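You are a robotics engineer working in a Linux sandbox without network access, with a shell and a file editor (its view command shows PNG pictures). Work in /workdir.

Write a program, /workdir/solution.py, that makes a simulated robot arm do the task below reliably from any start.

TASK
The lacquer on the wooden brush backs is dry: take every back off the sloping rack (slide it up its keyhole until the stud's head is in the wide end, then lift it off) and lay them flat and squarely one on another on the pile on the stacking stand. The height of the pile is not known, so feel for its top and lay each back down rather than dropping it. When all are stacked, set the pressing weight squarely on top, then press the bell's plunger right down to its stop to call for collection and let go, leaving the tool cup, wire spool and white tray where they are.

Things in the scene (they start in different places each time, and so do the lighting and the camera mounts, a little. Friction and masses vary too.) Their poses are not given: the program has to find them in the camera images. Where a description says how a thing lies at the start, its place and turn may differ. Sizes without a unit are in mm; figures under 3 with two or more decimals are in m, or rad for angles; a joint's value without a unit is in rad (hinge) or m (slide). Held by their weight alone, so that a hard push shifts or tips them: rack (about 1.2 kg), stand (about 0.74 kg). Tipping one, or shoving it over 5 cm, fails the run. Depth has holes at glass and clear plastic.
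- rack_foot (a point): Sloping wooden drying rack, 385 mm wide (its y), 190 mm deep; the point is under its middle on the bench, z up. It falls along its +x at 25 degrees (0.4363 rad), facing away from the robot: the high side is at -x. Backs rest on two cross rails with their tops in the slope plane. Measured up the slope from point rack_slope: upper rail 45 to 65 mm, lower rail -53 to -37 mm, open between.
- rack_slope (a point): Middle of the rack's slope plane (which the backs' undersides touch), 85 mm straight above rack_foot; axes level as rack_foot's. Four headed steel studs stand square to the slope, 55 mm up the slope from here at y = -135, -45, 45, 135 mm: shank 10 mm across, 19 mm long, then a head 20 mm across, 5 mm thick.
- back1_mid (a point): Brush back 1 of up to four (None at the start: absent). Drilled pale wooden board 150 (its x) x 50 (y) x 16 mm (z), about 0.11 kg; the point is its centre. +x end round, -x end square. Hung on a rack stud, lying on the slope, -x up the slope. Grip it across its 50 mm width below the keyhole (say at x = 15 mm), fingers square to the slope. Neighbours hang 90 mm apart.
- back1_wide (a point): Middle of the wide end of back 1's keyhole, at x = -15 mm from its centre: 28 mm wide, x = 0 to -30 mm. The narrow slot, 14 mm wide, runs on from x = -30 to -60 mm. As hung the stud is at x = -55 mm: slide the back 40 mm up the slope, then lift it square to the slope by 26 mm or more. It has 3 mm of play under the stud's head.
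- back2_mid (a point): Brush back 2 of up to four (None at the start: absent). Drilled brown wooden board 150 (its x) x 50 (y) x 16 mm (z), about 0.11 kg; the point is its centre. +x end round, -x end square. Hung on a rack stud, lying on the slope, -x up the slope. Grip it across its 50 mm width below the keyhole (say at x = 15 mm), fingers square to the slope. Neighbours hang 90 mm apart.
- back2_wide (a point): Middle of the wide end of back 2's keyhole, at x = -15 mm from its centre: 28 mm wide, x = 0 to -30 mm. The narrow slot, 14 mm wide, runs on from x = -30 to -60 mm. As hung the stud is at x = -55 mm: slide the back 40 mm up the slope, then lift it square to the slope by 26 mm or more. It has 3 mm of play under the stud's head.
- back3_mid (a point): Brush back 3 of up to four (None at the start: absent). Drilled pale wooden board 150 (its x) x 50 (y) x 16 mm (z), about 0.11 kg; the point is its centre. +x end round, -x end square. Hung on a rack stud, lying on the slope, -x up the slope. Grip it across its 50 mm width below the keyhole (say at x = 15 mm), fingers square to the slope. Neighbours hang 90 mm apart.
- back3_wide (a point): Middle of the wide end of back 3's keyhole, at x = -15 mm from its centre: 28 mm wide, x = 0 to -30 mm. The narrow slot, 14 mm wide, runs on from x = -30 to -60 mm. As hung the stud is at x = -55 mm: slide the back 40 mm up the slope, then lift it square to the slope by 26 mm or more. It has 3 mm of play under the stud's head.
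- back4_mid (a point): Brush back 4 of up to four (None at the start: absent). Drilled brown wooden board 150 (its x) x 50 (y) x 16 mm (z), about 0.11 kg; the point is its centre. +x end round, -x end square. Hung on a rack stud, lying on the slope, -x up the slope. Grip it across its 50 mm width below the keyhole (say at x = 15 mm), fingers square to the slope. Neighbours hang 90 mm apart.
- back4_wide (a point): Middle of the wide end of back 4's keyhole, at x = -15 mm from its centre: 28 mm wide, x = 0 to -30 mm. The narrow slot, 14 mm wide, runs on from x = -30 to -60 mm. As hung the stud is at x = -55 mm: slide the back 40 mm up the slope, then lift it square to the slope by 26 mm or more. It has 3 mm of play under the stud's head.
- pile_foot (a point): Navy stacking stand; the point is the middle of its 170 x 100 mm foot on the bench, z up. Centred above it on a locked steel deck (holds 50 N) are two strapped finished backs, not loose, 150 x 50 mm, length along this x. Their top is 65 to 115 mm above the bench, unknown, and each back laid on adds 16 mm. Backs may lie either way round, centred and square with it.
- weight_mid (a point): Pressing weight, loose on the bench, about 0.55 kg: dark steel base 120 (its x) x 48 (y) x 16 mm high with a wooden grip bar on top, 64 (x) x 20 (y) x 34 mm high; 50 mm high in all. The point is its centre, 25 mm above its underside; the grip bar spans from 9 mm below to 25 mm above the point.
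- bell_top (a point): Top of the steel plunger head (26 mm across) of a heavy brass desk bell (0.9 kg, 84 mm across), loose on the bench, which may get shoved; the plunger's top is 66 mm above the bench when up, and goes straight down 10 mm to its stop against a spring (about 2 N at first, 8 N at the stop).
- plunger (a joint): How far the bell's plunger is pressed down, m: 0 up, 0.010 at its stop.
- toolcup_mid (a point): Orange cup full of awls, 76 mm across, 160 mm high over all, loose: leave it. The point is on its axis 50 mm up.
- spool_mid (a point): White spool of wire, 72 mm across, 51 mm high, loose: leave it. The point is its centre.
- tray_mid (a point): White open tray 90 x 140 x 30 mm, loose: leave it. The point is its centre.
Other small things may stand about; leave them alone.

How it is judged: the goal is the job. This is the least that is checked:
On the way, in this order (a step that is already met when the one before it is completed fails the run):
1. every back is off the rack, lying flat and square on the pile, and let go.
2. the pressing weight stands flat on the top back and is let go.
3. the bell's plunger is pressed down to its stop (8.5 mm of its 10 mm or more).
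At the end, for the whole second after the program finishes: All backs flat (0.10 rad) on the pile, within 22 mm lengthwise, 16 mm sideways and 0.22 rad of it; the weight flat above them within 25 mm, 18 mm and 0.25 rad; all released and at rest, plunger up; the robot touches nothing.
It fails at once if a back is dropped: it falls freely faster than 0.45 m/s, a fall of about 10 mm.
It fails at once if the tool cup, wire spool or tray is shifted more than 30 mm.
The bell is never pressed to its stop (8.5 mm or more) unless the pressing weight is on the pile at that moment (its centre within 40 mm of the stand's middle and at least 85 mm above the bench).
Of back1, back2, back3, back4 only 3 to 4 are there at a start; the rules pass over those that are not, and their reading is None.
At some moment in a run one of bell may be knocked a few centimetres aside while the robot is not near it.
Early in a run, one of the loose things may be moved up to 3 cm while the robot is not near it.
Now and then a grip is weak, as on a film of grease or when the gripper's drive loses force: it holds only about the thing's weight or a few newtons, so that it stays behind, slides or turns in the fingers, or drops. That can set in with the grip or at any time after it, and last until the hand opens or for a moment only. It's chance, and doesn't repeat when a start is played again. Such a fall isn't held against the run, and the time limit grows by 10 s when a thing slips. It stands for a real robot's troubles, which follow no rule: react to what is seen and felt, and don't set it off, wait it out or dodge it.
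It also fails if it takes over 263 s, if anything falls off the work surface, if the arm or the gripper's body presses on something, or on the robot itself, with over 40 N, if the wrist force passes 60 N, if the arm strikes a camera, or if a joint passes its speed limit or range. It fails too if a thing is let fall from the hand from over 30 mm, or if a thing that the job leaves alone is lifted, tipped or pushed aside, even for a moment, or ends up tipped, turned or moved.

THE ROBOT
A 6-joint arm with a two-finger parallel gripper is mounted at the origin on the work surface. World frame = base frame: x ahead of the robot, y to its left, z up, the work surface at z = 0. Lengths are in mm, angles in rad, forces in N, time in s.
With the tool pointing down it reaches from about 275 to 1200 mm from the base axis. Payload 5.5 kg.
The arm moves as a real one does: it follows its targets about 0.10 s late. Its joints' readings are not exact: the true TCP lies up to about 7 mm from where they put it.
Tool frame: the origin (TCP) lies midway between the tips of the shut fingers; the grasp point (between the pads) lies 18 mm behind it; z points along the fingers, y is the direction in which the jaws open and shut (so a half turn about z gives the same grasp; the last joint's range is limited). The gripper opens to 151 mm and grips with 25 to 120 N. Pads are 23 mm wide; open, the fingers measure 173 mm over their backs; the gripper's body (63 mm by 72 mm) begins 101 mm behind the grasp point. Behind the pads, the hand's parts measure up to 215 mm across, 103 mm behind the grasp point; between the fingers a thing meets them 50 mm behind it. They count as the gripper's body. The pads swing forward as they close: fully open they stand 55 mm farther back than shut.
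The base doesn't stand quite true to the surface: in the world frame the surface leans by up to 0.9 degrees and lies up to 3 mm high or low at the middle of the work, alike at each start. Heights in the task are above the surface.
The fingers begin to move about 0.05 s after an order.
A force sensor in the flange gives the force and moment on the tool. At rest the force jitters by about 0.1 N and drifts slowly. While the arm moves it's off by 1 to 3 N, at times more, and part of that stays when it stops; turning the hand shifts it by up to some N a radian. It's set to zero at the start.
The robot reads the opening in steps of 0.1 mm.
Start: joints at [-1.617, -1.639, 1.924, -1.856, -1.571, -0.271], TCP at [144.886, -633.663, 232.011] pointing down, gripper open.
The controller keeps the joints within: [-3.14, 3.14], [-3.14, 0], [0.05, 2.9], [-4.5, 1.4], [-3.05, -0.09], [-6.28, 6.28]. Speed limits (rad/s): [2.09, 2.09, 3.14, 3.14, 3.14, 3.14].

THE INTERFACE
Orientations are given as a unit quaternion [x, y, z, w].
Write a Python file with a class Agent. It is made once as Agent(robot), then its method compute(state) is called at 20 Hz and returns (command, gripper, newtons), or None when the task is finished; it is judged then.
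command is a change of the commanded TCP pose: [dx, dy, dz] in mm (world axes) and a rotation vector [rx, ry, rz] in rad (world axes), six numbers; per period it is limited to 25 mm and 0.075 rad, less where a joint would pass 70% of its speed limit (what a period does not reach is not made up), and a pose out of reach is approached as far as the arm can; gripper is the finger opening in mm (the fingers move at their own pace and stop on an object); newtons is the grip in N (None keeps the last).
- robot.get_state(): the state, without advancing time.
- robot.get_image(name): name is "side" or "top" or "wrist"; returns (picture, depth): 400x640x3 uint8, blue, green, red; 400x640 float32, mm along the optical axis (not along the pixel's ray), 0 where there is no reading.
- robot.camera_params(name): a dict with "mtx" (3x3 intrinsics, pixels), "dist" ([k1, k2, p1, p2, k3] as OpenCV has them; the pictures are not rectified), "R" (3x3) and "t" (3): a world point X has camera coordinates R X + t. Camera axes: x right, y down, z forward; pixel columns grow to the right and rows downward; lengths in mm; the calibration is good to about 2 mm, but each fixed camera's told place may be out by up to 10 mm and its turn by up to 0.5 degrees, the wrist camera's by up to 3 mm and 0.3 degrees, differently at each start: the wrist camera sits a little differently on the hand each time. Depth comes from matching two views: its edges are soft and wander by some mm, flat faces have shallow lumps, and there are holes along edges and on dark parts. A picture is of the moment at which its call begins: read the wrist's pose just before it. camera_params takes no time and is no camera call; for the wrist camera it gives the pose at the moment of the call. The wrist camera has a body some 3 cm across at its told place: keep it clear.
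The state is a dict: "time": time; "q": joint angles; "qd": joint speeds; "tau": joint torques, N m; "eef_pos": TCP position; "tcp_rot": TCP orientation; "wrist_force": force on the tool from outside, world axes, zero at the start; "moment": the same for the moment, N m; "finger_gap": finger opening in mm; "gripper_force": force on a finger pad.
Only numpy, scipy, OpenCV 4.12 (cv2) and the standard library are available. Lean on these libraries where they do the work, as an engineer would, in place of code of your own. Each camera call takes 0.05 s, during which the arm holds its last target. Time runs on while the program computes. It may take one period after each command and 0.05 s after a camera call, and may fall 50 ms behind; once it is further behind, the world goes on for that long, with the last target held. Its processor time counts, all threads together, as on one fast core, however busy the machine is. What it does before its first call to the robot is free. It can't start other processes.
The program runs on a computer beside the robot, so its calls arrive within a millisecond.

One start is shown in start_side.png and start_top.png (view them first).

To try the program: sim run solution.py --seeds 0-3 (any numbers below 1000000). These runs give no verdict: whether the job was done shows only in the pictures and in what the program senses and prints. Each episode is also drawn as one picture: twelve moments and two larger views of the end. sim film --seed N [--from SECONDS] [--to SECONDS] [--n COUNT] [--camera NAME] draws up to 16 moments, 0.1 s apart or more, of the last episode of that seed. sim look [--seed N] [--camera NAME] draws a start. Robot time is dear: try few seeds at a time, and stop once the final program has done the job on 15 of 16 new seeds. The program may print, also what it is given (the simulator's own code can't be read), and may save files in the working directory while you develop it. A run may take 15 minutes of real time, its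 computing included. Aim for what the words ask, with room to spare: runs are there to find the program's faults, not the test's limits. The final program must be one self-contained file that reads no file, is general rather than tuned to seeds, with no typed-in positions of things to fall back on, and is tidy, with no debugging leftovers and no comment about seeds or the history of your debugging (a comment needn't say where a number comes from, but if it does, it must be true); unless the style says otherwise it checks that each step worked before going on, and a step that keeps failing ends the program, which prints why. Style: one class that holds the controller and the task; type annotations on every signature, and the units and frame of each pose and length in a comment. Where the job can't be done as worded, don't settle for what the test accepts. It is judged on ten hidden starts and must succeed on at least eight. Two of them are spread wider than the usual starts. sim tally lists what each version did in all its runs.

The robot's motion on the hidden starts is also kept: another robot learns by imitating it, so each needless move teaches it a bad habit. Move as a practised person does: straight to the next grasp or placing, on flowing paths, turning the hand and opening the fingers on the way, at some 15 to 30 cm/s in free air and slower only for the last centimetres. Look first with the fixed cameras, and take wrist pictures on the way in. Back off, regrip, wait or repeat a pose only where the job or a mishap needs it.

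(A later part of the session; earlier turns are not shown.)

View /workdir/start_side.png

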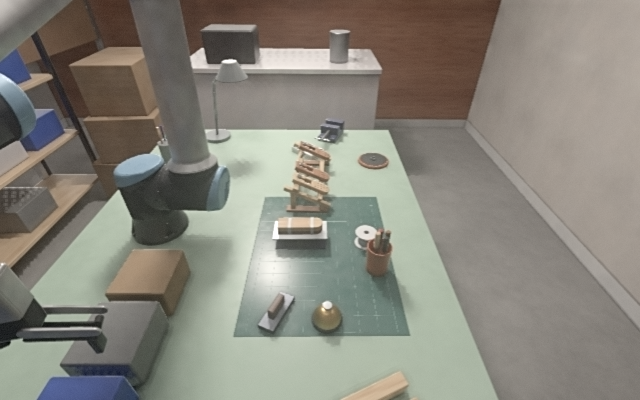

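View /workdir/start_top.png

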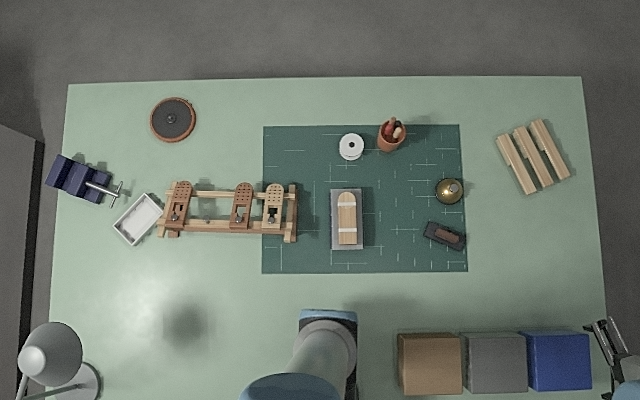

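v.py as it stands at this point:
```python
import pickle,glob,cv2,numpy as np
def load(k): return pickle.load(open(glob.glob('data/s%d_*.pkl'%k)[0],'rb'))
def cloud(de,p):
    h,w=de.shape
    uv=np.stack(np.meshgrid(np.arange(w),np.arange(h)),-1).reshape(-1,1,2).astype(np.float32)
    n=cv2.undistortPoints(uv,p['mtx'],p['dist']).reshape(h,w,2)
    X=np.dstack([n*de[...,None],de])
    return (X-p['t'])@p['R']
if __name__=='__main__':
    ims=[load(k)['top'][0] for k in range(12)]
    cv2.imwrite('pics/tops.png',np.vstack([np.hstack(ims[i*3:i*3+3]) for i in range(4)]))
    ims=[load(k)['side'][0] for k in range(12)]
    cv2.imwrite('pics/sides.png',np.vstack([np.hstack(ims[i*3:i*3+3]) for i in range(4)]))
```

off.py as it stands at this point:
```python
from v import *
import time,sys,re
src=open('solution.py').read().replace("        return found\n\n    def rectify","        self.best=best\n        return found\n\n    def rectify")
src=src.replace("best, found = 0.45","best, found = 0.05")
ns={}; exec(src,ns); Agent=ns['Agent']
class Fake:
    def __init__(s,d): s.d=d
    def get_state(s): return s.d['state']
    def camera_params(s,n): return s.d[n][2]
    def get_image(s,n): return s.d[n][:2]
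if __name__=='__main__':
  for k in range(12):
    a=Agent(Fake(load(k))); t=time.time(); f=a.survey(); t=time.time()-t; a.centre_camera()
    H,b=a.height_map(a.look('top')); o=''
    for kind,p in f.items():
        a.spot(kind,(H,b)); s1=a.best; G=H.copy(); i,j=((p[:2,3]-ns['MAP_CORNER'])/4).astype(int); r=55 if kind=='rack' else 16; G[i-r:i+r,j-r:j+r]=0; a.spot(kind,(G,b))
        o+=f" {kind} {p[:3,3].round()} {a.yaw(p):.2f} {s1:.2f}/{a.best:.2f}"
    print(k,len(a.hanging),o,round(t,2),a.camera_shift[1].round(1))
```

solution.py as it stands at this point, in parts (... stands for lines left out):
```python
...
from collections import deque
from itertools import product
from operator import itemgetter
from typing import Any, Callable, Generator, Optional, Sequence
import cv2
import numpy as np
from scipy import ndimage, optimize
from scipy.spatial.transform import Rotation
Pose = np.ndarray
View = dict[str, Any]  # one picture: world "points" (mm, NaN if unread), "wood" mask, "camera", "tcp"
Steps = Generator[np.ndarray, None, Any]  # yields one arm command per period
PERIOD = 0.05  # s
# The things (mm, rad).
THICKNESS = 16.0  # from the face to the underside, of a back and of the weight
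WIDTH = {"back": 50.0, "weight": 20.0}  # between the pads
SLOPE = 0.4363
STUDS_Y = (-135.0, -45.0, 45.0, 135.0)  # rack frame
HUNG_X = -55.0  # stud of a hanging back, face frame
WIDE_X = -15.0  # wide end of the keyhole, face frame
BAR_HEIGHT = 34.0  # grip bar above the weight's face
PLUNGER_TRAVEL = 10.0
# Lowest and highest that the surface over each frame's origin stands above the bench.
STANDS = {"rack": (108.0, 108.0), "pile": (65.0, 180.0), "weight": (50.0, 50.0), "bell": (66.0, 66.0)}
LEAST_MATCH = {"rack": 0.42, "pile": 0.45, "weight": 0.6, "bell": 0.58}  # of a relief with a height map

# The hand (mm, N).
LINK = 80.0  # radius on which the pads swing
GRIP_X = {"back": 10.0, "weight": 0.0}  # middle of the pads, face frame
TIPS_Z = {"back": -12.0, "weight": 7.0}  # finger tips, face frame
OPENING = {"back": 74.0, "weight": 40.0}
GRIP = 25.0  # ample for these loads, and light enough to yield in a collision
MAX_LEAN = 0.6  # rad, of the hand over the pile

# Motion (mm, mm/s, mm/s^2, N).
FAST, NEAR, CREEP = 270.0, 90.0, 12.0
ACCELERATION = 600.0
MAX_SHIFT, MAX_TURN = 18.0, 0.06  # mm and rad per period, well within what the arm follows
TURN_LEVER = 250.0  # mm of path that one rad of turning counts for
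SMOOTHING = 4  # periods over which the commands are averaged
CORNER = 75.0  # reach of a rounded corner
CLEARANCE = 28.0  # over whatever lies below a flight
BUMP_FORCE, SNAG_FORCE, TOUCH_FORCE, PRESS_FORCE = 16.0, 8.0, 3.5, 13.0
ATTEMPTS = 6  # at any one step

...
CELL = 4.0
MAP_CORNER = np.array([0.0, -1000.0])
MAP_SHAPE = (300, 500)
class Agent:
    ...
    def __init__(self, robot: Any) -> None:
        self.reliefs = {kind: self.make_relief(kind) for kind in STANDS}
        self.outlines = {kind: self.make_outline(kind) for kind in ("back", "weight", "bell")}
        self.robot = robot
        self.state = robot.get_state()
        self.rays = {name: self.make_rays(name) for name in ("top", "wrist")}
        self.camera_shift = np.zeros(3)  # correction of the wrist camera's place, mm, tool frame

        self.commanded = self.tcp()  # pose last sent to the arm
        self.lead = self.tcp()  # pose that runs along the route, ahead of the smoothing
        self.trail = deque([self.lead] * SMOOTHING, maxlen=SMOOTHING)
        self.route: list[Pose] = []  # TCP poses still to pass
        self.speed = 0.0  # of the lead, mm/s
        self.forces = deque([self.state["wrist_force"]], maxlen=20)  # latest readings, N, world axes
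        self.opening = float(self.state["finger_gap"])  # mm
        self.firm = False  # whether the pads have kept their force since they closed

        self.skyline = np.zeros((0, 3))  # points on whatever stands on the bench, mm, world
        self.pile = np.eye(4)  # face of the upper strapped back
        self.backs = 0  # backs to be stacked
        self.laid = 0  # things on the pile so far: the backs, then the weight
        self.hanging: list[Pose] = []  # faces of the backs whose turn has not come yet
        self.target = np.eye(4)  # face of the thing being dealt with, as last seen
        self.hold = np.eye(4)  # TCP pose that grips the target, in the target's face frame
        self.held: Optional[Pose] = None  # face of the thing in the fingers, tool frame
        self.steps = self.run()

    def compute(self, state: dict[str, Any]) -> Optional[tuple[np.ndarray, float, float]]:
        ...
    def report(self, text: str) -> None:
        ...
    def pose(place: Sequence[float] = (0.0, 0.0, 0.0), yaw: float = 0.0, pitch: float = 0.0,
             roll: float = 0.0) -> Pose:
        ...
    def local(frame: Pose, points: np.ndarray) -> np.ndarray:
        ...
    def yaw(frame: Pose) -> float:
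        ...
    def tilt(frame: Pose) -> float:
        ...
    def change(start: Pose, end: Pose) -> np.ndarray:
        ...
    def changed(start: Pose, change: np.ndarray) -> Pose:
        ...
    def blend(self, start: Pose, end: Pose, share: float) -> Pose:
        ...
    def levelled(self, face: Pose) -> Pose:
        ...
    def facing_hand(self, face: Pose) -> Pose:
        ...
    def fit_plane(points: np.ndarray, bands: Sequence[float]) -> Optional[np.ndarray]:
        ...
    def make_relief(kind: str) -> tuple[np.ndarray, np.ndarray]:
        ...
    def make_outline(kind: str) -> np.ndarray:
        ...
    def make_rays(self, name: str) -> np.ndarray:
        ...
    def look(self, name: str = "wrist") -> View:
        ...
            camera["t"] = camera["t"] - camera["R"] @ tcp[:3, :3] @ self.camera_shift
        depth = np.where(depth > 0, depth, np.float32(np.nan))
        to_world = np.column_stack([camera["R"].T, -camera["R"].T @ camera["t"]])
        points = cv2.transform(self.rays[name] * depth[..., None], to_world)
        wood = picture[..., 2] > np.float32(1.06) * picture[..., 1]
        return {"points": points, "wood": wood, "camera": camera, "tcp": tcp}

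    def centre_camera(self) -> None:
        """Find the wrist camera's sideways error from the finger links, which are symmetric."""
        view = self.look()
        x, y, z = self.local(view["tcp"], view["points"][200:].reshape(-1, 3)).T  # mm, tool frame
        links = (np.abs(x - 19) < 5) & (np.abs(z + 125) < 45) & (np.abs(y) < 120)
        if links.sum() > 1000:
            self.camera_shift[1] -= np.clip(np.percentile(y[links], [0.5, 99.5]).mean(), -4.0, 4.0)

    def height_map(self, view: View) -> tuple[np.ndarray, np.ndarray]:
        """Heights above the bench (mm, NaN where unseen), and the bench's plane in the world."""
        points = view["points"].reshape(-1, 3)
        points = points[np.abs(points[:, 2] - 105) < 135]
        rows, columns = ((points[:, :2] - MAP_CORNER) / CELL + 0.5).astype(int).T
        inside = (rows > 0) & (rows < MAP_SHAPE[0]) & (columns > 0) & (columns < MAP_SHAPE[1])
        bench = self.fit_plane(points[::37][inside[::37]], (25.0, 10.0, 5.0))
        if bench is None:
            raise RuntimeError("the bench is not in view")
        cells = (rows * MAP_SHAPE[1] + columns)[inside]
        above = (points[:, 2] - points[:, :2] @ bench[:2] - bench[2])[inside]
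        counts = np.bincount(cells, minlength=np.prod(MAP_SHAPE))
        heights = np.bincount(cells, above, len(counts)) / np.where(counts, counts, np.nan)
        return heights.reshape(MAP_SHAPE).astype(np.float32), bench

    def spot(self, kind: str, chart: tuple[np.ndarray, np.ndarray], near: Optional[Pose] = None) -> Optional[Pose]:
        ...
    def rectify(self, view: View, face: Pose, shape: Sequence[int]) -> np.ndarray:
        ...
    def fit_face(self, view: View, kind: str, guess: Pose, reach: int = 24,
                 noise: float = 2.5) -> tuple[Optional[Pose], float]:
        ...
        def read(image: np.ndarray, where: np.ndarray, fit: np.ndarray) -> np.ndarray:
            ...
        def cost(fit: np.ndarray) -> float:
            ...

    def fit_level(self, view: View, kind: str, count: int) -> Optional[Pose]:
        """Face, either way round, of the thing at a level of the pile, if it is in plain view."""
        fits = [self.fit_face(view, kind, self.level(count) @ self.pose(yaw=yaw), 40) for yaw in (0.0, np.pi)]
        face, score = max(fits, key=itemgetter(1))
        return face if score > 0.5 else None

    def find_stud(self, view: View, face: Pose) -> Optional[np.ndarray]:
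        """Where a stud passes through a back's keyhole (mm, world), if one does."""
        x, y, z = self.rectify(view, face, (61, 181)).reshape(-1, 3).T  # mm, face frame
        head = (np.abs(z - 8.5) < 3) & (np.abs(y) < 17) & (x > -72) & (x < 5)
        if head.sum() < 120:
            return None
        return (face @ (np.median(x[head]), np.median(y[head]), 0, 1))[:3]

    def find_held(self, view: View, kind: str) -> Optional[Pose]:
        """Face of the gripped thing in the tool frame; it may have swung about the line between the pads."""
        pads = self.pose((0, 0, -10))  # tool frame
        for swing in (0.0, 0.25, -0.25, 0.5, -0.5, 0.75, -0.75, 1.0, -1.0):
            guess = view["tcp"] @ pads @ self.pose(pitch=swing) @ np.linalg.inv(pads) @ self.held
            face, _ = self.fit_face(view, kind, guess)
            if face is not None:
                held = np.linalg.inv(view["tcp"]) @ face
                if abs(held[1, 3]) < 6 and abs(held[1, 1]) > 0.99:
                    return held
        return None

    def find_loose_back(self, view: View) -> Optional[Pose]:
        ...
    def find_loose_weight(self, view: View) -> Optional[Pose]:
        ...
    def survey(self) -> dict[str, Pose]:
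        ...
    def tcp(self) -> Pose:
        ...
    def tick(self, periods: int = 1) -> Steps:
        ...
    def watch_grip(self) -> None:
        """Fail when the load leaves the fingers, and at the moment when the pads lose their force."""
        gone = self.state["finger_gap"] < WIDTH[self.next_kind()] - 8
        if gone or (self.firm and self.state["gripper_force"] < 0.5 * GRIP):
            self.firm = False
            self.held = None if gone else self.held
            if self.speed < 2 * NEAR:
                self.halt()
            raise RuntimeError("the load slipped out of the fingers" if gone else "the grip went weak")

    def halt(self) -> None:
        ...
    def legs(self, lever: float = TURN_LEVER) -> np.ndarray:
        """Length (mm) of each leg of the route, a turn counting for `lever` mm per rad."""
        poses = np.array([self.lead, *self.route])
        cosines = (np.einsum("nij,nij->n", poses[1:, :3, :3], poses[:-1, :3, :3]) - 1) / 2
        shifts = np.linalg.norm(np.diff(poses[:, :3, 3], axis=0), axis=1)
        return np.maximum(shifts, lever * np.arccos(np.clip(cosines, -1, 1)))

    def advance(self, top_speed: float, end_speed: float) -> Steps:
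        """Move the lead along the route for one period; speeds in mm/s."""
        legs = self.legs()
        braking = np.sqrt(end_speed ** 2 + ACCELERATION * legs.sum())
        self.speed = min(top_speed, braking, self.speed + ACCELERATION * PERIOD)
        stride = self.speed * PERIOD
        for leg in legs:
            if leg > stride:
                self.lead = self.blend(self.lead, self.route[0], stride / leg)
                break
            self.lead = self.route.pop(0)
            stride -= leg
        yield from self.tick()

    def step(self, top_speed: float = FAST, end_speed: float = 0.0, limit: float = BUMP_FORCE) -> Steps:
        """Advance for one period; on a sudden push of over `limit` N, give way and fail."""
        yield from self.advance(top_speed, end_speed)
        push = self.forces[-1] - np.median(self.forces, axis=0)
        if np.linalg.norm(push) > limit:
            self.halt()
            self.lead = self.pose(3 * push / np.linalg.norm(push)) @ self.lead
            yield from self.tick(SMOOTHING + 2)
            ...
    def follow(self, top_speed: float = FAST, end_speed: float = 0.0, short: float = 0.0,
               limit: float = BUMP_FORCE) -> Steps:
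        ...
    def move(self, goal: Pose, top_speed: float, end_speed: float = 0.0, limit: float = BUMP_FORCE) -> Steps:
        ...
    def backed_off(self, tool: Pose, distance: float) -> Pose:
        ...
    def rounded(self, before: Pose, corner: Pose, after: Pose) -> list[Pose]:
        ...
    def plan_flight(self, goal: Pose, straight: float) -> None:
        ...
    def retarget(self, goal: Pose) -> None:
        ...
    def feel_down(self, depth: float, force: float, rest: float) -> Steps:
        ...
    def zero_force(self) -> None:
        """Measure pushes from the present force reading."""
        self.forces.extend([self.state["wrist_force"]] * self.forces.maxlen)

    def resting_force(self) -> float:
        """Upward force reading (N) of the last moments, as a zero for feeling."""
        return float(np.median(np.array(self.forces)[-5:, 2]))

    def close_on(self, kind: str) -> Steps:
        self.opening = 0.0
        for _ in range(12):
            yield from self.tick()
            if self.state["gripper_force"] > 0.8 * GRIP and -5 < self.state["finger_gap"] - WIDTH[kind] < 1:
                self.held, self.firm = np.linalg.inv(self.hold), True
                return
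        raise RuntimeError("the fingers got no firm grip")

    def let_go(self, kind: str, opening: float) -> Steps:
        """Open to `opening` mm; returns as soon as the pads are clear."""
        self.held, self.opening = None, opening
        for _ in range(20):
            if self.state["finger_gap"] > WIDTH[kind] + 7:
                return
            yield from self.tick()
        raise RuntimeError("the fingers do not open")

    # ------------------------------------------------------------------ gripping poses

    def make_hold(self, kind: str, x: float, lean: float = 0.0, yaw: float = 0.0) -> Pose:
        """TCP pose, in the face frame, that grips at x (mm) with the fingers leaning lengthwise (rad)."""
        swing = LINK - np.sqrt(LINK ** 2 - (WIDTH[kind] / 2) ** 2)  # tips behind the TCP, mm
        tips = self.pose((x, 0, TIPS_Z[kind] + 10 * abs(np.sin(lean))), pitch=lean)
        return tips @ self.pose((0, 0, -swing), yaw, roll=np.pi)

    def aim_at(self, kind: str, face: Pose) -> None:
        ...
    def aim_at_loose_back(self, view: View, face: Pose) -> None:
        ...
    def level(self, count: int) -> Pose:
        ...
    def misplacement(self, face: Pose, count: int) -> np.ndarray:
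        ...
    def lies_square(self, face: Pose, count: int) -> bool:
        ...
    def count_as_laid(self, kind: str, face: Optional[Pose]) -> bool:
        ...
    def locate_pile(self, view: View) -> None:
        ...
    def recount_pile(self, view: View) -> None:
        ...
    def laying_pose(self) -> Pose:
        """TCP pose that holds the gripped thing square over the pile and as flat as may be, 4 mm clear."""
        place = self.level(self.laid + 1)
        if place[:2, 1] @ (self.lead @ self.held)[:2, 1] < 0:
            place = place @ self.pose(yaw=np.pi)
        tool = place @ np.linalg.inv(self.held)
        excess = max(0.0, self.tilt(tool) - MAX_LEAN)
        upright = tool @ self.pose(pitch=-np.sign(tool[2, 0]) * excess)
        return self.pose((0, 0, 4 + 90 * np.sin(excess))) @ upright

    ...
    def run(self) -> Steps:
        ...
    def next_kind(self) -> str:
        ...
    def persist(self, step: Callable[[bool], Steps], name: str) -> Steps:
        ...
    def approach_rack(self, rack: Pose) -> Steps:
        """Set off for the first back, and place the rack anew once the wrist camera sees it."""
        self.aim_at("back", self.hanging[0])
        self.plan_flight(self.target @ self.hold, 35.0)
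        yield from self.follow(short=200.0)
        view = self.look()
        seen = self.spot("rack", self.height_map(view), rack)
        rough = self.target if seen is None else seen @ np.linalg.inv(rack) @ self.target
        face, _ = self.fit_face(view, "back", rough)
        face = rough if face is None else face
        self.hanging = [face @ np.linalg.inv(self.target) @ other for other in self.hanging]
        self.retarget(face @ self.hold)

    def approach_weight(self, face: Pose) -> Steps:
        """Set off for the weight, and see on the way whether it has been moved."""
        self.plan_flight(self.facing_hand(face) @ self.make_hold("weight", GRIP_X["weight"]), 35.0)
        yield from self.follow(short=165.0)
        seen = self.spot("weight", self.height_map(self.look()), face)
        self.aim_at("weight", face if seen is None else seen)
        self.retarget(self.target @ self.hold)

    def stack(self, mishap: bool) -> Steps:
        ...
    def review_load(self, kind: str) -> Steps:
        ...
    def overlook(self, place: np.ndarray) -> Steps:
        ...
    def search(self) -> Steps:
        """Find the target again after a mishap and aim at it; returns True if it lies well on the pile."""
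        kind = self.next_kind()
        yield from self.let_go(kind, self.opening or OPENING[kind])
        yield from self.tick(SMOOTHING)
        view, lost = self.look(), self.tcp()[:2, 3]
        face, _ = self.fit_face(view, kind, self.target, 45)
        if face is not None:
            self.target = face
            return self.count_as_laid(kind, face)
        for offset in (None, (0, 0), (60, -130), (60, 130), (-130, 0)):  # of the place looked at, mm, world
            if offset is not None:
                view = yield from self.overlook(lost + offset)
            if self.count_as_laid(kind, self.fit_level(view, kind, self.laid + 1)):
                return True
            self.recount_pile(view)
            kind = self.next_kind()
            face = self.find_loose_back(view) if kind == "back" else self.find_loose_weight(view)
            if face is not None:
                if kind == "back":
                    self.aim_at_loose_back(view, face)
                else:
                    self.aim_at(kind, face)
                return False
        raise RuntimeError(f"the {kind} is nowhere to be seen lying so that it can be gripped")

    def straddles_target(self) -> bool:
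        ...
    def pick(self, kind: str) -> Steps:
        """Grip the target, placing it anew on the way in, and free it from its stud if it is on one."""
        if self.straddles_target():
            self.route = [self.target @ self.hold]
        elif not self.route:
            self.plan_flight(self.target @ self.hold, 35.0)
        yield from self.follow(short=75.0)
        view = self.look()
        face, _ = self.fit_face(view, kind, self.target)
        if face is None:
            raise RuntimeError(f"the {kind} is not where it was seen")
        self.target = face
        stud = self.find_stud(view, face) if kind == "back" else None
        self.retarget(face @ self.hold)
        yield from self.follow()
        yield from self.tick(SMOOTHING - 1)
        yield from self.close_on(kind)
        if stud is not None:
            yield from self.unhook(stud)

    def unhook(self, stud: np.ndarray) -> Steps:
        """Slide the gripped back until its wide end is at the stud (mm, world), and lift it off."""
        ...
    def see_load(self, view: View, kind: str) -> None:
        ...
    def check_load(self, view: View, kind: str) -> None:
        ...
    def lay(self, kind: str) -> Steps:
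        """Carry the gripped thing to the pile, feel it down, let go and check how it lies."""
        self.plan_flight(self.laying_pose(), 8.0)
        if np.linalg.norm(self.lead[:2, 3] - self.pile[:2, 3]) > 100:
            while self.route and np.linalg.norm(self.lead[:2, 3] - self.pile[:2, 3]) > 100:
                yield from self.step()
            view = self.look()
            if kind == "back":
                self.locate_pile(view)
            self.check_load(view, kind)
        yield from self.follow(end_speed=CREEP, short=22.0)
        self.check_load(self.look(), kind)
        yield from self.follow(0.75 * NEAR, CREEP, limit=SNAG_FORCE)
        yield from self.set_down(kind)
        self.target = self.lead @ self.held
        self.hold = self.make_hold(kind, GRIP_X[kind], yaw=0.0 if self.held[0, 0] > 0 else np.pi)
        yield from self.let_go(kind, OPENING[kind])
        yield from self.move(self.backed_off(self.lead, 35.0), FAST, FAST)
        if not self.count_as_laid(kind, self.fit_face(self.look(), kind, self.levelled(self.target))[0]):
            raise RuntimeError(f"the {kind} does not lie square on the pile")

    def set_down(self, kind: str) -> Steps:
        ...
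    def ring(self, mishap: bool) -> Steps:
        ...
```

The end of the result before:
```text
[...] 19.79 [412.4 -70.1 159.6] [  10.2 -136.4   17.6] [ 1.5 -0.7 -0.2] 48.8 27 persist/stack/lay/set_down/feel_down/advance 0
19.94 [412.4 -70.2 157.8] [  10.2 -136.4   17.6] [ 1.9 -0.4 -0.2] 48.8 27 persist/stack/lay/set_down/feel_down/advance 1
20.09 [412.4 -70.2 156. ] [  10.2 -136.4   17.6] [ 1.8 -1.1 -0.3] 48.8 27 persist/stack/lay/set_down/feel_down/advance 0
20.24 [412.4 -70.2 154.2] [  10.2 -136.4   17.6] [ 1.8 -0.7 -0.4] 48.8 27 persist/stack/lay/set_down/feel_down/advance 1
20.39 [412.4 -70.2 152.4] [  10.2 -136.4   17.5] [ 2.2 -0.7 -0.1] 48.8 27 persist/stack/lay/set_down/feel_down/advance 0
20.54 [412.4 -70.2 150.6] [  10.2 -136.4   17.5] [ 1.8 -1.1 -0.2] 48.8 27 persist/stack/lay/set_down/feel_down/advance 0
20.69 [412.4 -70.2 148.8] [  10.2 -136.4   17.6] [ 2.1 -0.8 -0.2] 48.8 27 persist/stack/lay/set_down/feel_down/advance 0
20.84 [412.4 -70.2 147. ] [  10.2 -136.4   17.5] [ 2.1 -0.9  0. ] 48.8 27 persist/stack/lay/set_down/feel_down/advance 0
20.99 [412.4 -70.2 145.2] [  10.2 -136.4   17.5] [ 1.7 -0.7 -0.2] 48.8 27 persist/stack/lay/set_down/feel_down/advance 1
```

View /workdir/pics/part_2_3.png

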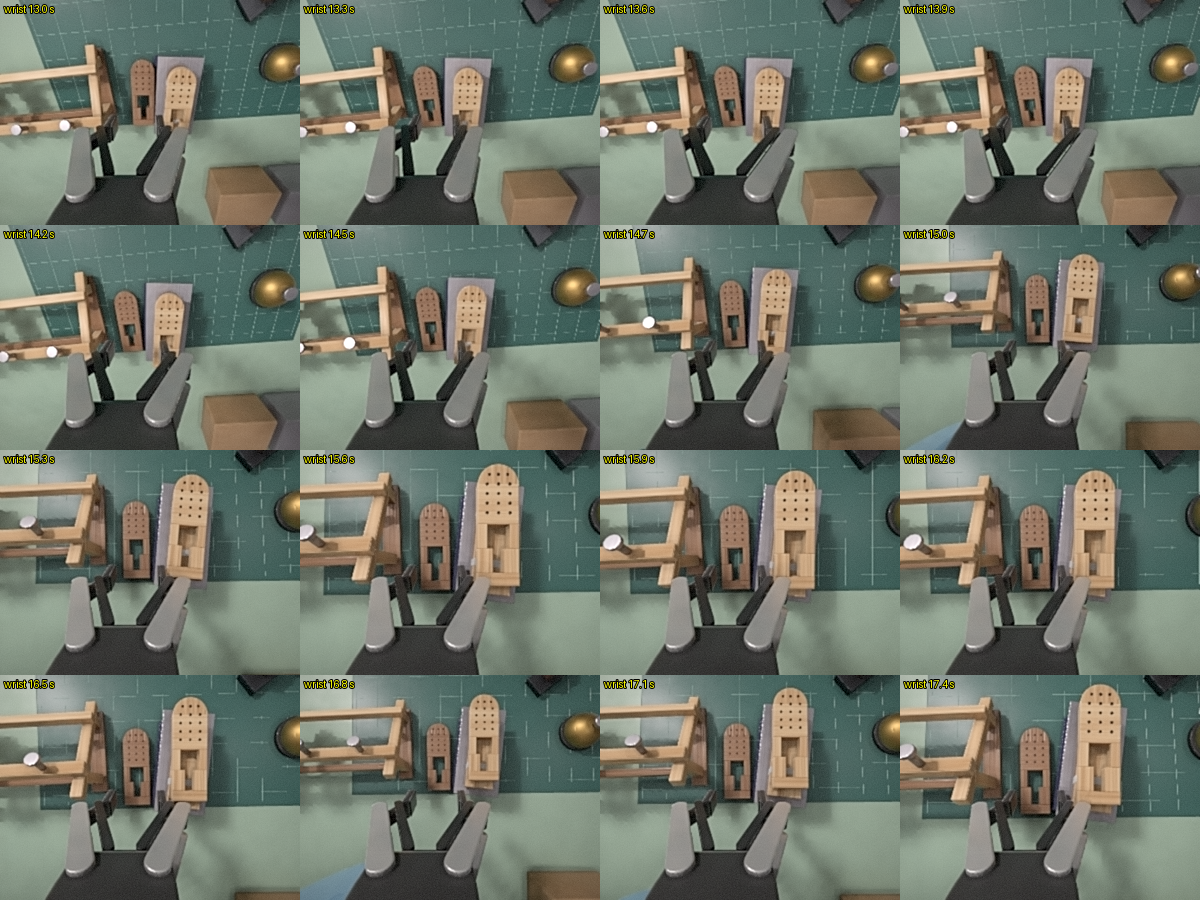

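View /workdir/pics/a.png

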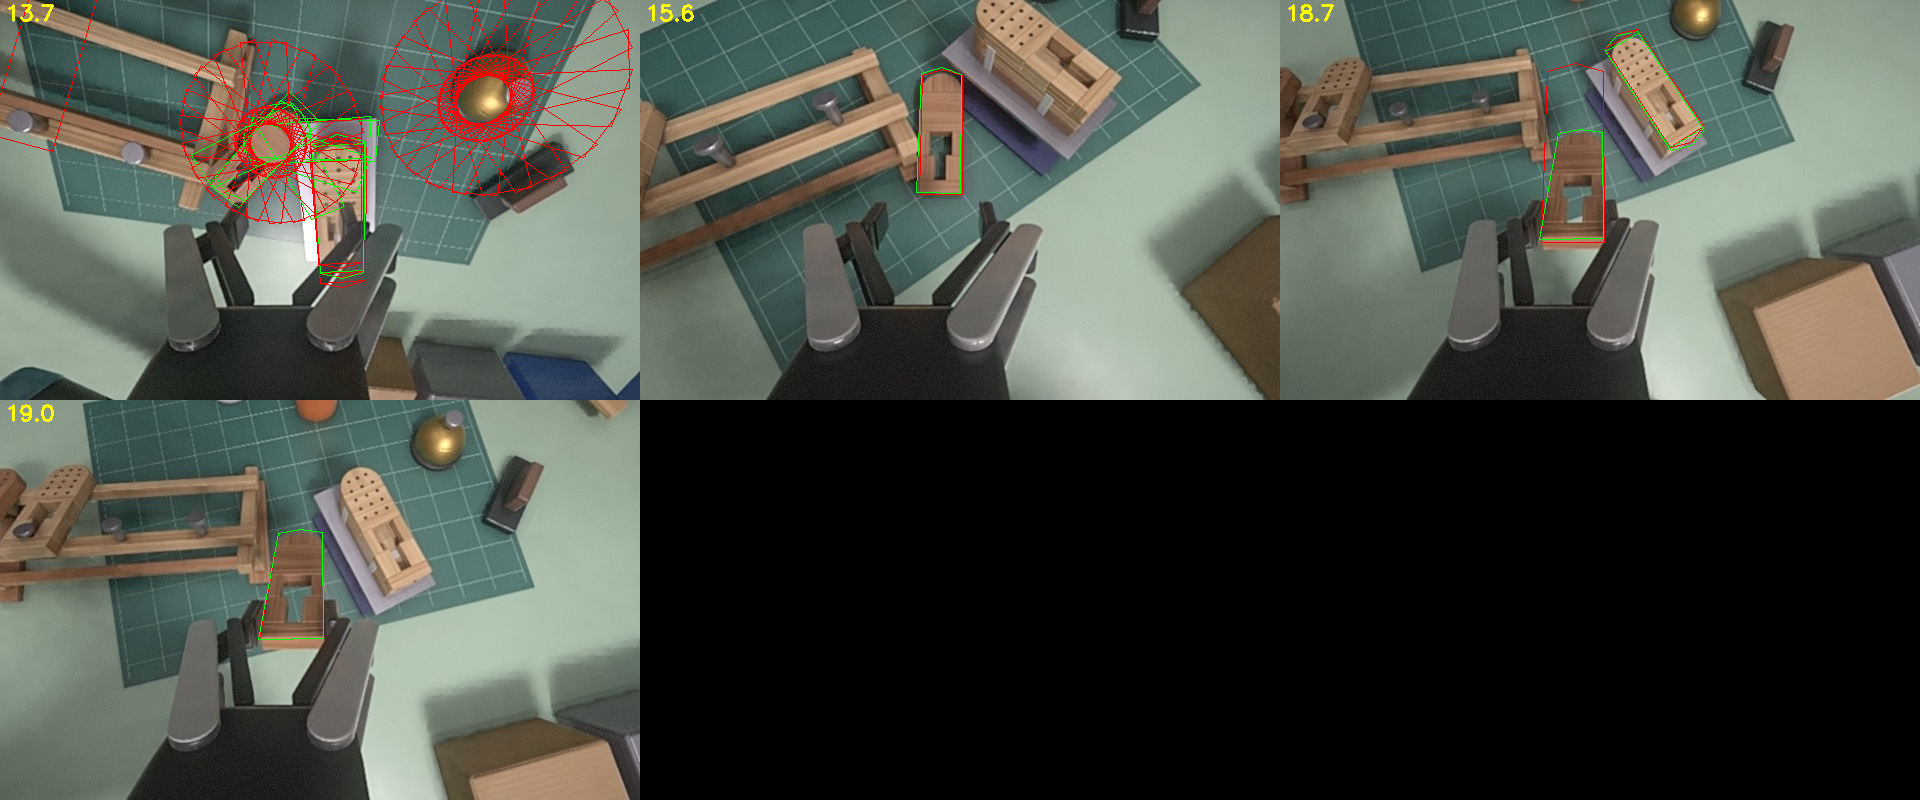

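```bash
cd /workdir; cat > v6.py <<'E'
from v import *
from scipy.spatial.transform import Rotation as Ro
S,log=pickle.load(open('data/ex0.pkl','rb'))
def tool(de,p,st):
    ok=(de>0)&(cv2.morphologyEx(de,cv2.MORPH_GRADIENT,np.ones((3,3)))<8)
    return ((cloud(de,p)-st['eef_pos'])@Ro.from_quat(st['tcp_rot']).as_matrix())[ok]
for n in ('pile','bell','g0'):
    im,de,p,st=S[n];P=tool(de,p,st);P=P[(abs(P[:,0])<40)&(abs(P[:,1])<100)]
    print(n,st['finger_gap'],[(z,int(np.percentile(abs(P[m,1]),99)-st['finger_gap']/2)) for z in range(0,-170,-10) if (m:=abs(P[:,2]-z)<5).sum()>10])
R=[]
for k in range(12):
    d=load(k);x,y,z=tool(d['wrist'][1],d['wrist'][2],d['state']).T
    m=(abs(x-19)<5)&(abs(z+125)<45)&(abs(y)<120); x0=np.median(x[m]); m&=abs(x-x0)<1.5
    R.append([x0,np.percentile(y[m],[.5,99.5]).mean(),np.percentile(z[m],[.5,99.5]).mean(),m.sum()])
print(np.round(R,1),np.mean(R,0))
E
python3 v6.py
```

```text
pile 75.97 [(-20, 8), (-30, 8), (-40, 8), (-50, 8), (-60, 17), (-70, 27), (-80, 30), (-90, 28), (-100, 23), (-110, 17), (-120, 13), (-130, 7), (-140, 1), (-150, -3), (-160, -3)]
bell 45.047 [(-10, 7), (-20, 9), (-30, 9), (-40, 9), (-50, 15), (-60, 19), (-70, 30), (-80, 29), (-90, 26), (-100, 24), (-110, 21), (-120, 18), (-130, 16), (-140, 13), (-150, 10), (-160, 10)]
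g0 0.0 [(-10, 9), (-20, 10), (-30, 10), (-40, 10), (-50, 16), (-60, 25), (-70, 31), (-80, 31), (-90, 31), (-100, 31), (-110, 31), (-120, 32), (-130, 32), (-140, 32), (-150, 32), (-160, 33)]
[[ 1.8600e+01  1.5000e+00 -1.3840e+02  1.5047e+04]
 [ 1.9100e+01 -1.5000e+00 -1.3800e+02  1.4831e+04]
 [ 1.7800e+01  8.0000e-01 -1.3680e+02  1.4524e+04]
 [ 2.0600e+01  6.0000e-01 -1.3890e+02  1.4906e+04]
 [ 1.9700e+01  6.0000e-01 -1.3750e+02  1.2988e+04]
 [ 2.0400e+01  6.2000e+00 -1.4780e+02  8.2630e+03]
 [ 2.0300e+01  1.3000e+00 -1.3950e+02  1.5338e+04]
 [ 2.0000e+01 -3.0000e-01 -1.3790e+02  1.4510e+04]
 [ 1.9600e+01 -7.0000e-01 -1.3820e+02  1.4804e+04]
 [ 2.0000e+01  1.5000e+00 -1.3800e+02  1.4776e+04]
 [ 1.8100e+01 -1.6000e+00 -1.3610e+02  1.4214e+04]
 [ 1.7700e+01  1.1000e+00 -1.3640e+02  1.4359e+04]] [ 1.93243922e+01  8.03297982e-01 -1.38617985e+02  1.40466667e+04]
```

```bash
cd /workdir; cat > ed.py <<'E'
s=open('solution.py').read()
def rep(a,b):
    global s
    assert s.count(a)==1,(s.count(a),a)
    s=s.replace(a,b)
def sect(a,b,new):
    global s
    i=s.index(a); j=s.index(b,i); s=s[:i]+new+s[j:]
def save(): open('solution.py','w').write(s)
E
python3 - <<'E'
from ed import *
sect("    def centre_camera(","    def height_map(",'''    def centre_camera(self) -> None:
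        """Find the error in the wrist camera's place from the outer links of the wide open hand."""
        view = self.look()
        points = self.local(view["tcp"], view["points"][200:].reshape(-1, 3))  # mm, tool frame
        points = points[(np.abs(points - LINKS_MIDDLE) < (4.5, 120, 35)).all(axis=1)]
        if len(points) > 1000:
            x = np.median(points[:, 0])
            low, high = np.percentile(points[np.abs(points[:, 0] - x) < 1.5], [0.5, 99.5], axis=0)
            if high[1] - low[1] > LINKS_SPAN - 8:
                self.camera_shift = np.clip(LINKS_MIDDLE - (low + high) / 2, -3.5, 3.5)

''')
rep("GRIP_X = {\"back\": 10.0",'''LINKS_MIDDLE = np.array([19.3, 0.0, -137.8])  # of the open hand's outer links on the camera's side, tool frame
LINKS_SPAN = 215.0
WRIST = 400.0  # from the TCP back to the arm's wrist
GRIP_X = {"back": 5.0''')
rep("MAX_LEAN = 0.6  # rad, of the hand over the pile","LEAN_OUT, LEAN_IN = 0.5, 0.15  # rad, of the hand over the pile, away from and towards the base")
rep("BAR_HEIGHT = 34.0","RIM_Y, RIM_WIDTH = 19.5, 11.0  # the strips of wood beside the wide end, face frame\nBAR_HEIGHT = 34.0")
rep("        excess = max(0.0, self.tilt(tool) - MAX_LEAN)","        excess = max(0.0, self.tilt(tool) - (LEAN_OUT if tool[:2, 2] @ tool[:2, 3] < 0 else LEAN_IN))")
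rep("TURN_LEVER =","JOINT_SPEEDS = np.array([2.09, 2.09, 3.14, 3.14, 3.14, 3.14])  # limits, rad/s\nTURN_LEVER =")
rep("        self.held: Optional","        self.width = 0.0  # of the target between the pads, mm\n        self.cramped = False  # whether the hand has no room to spare at the target\n        self.held: Optional")
rep('''< WIDTH[self.next_kind()] - 8''','< self.width - 7')
rep('''        self.speed = min(top_speed, braking, self.speed + ACCELERATION * PERIOD)
''','''        change = ACCELERATION * PERIOD * (1 if self.joint_load() < 0.42 else -1)
        self.speed = min(top_speed, braking, max(self.speed + change, CREEP))
''')
rep('''    def advance(''','''    def joint_load(self) -> float:
        """The largest share of its speed limit at which a joint runs."""
        return float(np.max(np.abs(self.state["qd"]) / JOINT_SPEEDS))

    def advance(''')
rep('''            stride -= leg
        yield from self.tick()
''','''            stride -= leg
        yield from self.tick()
        if self.joint_load() > 0.64:
            # The controller may have cut commands short, so count on from where the arm comes to rest.
            self.trail.extend([self.commanded] * SMOOTHING)
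            self.lead = self.commanded
            yield from self.tick(6)
            self.halt()
            self.commanded = self.lead
            raise RuntimeError("the arm could not keep up")
''')
rep("def close_on(self, kind: str)","def close_fingers(self)"); rep("self.close_on(kind)","self.close_fingers()")
rep('self.state["finger_gap"] - WIDTH[kind] < 1','self.state["finger_gap"] - self.width < 1.5')
sect("    def let_go(","    # ----",'''    def let_go(self) -> Steps:
        """Open the fingers; returns as soon as the pads are clear."""
        self.held, self.opening = None, self.width + (SLIM_ROOM if self.cramped else ROOM)
        for _ in range(20):
            if self.state["finger_gap"] > self.width + 7:
                return
            yield from self.tick()
        raise RuntimeError("the fingers do not open")

''')
rep('OPENING = {"back": 74.0, "weight": 40.0}','ROOM, SLIM_ROOM = 22.0, 13.0  # by which the open fingers are wider than the target')
sect("    def make_hold(","    # ----",'''    def make_hold(self, tips: Sequence[float], width: float, lean: float = 0.0, yaw: float = 0.0) -> Pose:
        """TCP pose, face frame, with the finger tips `width` mm apart at a place (mm), leaning lengthwise (rad)."""
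        swing = LINK - np.sqrt(LINK ** 2 - (width / 2) ** 2)  # tips behind the TCP, mm
        place = np.add(tips, (0, 0, 10 * abs(np.sin(lean))))
        return self.pose(place, pitch=lean) @ self.pose((0, 0, -swing), yaw, roll=np.pi)

    def aim_at(self, kind: str, face: Pose, yaw: float = 0.0) -> None:
        """Make a thing the target, to be gripped in the usual way, with the hand turned by `yaw` (0 or pi)."""
        self.target, self.width, self.cramped = face, WIDTH[kind], False
        self.hold, self.opening = self.make_hold(TIPS[kind], self.width, yaw=yaw), self.width + ROOM

    def aim_at_loose_back(self, view: View, face: Pose) -> None:
        """Make a fallen back the target, with the grip that keeps the hand clearest of its surroundings.

        Where there is no room to span the back, one finger goes into the keyhole and grips the rim.
        """
        points = view["points"][::3, ::3].reshape(-1, 3)
        points = points[(np.linalg.norm(points - face[:3, 3], axis=1) < 260) & (points[:, 2] < 210)]
        points = points[(np.abs(self.local(face, points) + (0, 0, 8)) > (78, 28, 11)).any(axis=1)]
        usual_x, _, tips_z = TIPS["back"]
        grips = [*product((usual_x, -12, 22), (0,), (WIDTH["back"],), (0, 0.3, -0.3, 0.5, -0.5), (ROOM, SLIM_ROOM)),
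                 *product((WIDE_X,), (RIM_Y, -RIM_Y), (RIM_WIDTH,), (0,), (SLIM_ROOM,))]
        options = []
        for (along, across, width, lean, room), yaw in product(grips, (0, np.pi)):
            hold = self.make_hold((along, across, tips_z), width, lean, yaw)
            tool, half = face @ hold, (width + room) / 2
            x, y, z = self.local(tool, points).T  # mm, tool frame
            breadth = np.interp(-z, [45, 68, 92, 150], [half + 12, half + 34, half + 34, 42])
            hand = (z < -2) & (np.abs(y) < breadth) & (np.abs(x) < np.interp(-z, [45, 60, 110, 120], [14, 23, 23, 40]))
            camera = (np.abs(x - 80) < 50) & (np.abs(y) < 55) & (z < -195)
            cost = (np.count_nonzero(hand | camera) + abs(along - usual_x) / 10 + abs(across) / 8 + 8 * abs(lean)
                    + (room < ROOM) + 30 * max(0.0, self.tilt(tool) - 0.5)
                    + np.linalg.norm(self.change(self.lead, tool)[3:])
                    + max(0.0, 350 - np.linalg.norm(self.backed_off(tool, WRIST)[:2, 3])))
            options.append((cost, hold, width, room))
        _, self.hold, self.width, room = min(options, key=itemgetter(0))
        self.target, self.opening, self.cramped = face, self.width + room, room < ROOM

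''')
sect('GRIP_X = {','ROOM, SLIM','TIPS = {"back": (5.0, 0.0, -12.0), "weight": (0.0, 0.0, 7.0)}  # between the gripping finger tips, face frame\n')
rep('self.make_hold("weight", GRIP_X["weight"])','self.make_hold(TIPS["weight"], WIDTH["weight"])')
rep('self.aim_at("weight", face if seen is None else seen)','self.aim_at("weight", self.facing_hand(face if seen is None else seen))')
rep("self.let_go(kind, self.opening or OPENING[kind])","self.let_go()")
rep("                    self.aim_at(kind, face)","                    self.aim_at(kind, self.facing_hand(face))")
rep('''        for offset in (None, (0, 0), (60, -130), (60, 130), (-130, 0)):  # of the place looked at, mm, world
            if offset is not None:
                view = yield from self.overlook(lost + offset)
''','''        if self.count_as_laid(kind, self.fit_level(view, kind, self.laid + 1)):
            return True
        for offset in ((0, 0), (100, -130), (100, 130), (-130, 0)):  # of the place looked at, mm, world
            view = yield from self.overlook(lost + offset)
''')
rep('''        self.hold = self.make_hold(kind, GRIP_X[kind], yaw=0.0 if self.held[0, 0] > 0 else np.pi)
        yield from self.let_go(kind, OPENING[kind])
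        yield from self.move(self.backed_off(self.lead, 35.0), FAST, FAST)
        if not self.count_as_laid(kind, self.fit_face(self.look(), kind, self.levelled(self.target))[0]):
''','''        yield from self.let_go()
        yield from self.move(self.backed_off(self.lead, 35.0), FAST, FAST)
        if not self.count_as_laid(kind, self.fit_face(self.look(), kind, left)[0]):
            self.aim_at(kind, left, 0.0 if left[:3, 0] @ self.lead[:3, 0] > 0 else np.pi)
''')
rep("        self.target = self.lead @ self.held\n","        left = self.levelled(self.lead @ self.held)\n")
rep('''        yield from self.follow(short=75.0)
''','''        yield from self.follow(NEAR if self.cramped else FAST, short=75.0)
''')
rep('''        self.retarget(face @ self.hold)
        yield from self.follow()
''','''        self.retarget(face @ self.hold)
        yield from self.follow(3 * CREEP if self.cramped else FAST)
''')
rep('''            yield from self.unhook(stud)
''','''            yield from self.unhook(stud)
        elif self.cramped:
            yield from self.move(self.backed_off(self.lead, 70.0), NEAR, NEAR, SNAG_FORCE)
''')
rep("if abs(held[1, 3]) < 6 and","if abs(held[1, 3] - self.held[1, 3]) < 6 and")
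save()
h=open('hooks.py').read()
h=h.replace("    def find_stud","""    def aim_at_loose_back(s,view,face):
        super().aim_at_loose_back(view,face); print('   loose %.1f'%s.state['time'],face[:3,3].round(),round(s.yaw(face),2),round(s.tilt(face),2),s.hold[:3,3].round(),round(s.tilt(s.hold),2),s.width,s.opening)
    def find_stud""")
open('hooks.py','w').write(h)
E
sed -i 's/camera_shift\[1\]/camera_shift/' off.py; python3 off.py | sed 's/.*\[/[/'
(cat solution.py hooks.py inj.py; echo "PLAN={1:(130,56,4),2:(75,56,4),3:(30,51,3),4:(110,26,4)}") > dev.py; sim run dev.py --seeds 3-4
```

```text
[ 0.7 -1.5  0.2]
[ 0.4  1.6 -0.3]
[ 1.3 -0.6 -1.5]
[-1.1 -0.6  2.5]
[ 0.6 -0.3  3.5]
[0. 0. 0.]
[-0.8 -1.3  1.3]
[-0.4  0.5  3.5]
[-0.   0.7  2. ]
[-0.4 -1.6 -0.2]
[ 1.   1.6 -2.1]
[ 1.4 -1.1 -1.9]
seed 3: ran (23.34 s, 1.29 s of it while the program computed)
  peaks (forces smoothed over 0.04 s; joint_speed as a share of its limit): {'wrist_N': 32.82, 'joint_speed': 0.34}
  printed:
    tag 5620
      0.2 s: 4 backs hang on the rack
       level 6.2 0 [0.65, 0.58] [ 3.85  7.18  1.66 -0.    0.  ]
      8.2 s: back laid, off by +0.5 mm along, -0.0 mm across, -0.003 rad
     11.2 s: stacking: the hand met something
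       held 11.2 (array([ -2.7,  -0.3, -13.7]), array([ 2.338, -0.312,  2.31 , -0.005,  0.226, -0.002]))
      INJECT 12.53 [478.   0. 182.]
     12.6 s: stacking: the grip went weak
       held 12.6 (array([ 0.5, -0.7, -5. ]), array([ 3.11 , -0.412,  8.468, -0.034,  0.007,  0.031]))
     12.9 s: stacking: the load slipped out of the fingers
       loose 14.6 [501. 126. 109.] -0.09 0.43 [-12.   0. -16.] 0.0 50.0 72.0
     20.6 s: stacking: the hand met something
     21.3 s: stacking: the hand met something
     22.0 s: stacking: the hand met something
    Giving up: stacking failed 6 times running.
seed 4: ran (23.15 s, 1.0 s of it while the program computed)
  peaks (forces smoothed over 0.04 s; joint_speed as a share of its limit): {'wrist_N': 55.63, 'joint_speed': 0.41}
  printed:
    tag 11253
      0.1 s: 4 backs hang on the rack
       level 6.0 0 [0.67, 0.59] [ 5.86 12.55  7.79  0.04  0.01]
      7.8 s: back laid, off by -0.4 mm along, -0.1 mm across, -0.002 rad
     10.7 s: stacking: the hand met something
       held 10.7 (array([ -3.9,  -0. , -13.5]), array([ 1.089, -0.047,  2.496, -0.006,  0.265,  0.001]))
      INJECT 12.05 [530. -97. 185.]
     12.2 s: stacking: the grip went weak
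       held 12.2 (array([-1.1, -1.2, -4.9]), array([ 2.566, -1.32 ,  8.604, -0.099,  0.012,  0.05 ]))
     12.4 s: stacking: the load slipped out of the fingers
       loose 14.2 [531.  27.  99.] 0.07 0.44 [  5.   0. -16.] 0.0 50.0 72.0
     20.2 s: stacking: the hand met something
     21.1 s: stacking: the hand met something
     21.9 s: stacking: the hand met something
    Giving up: stacking failed 6 times running.
seed 3 drawn, picture: /workdir/pics/film_24_3.png
seed 4 drawn, picture: /workdir/pics/film_24_4.png
2 run
```

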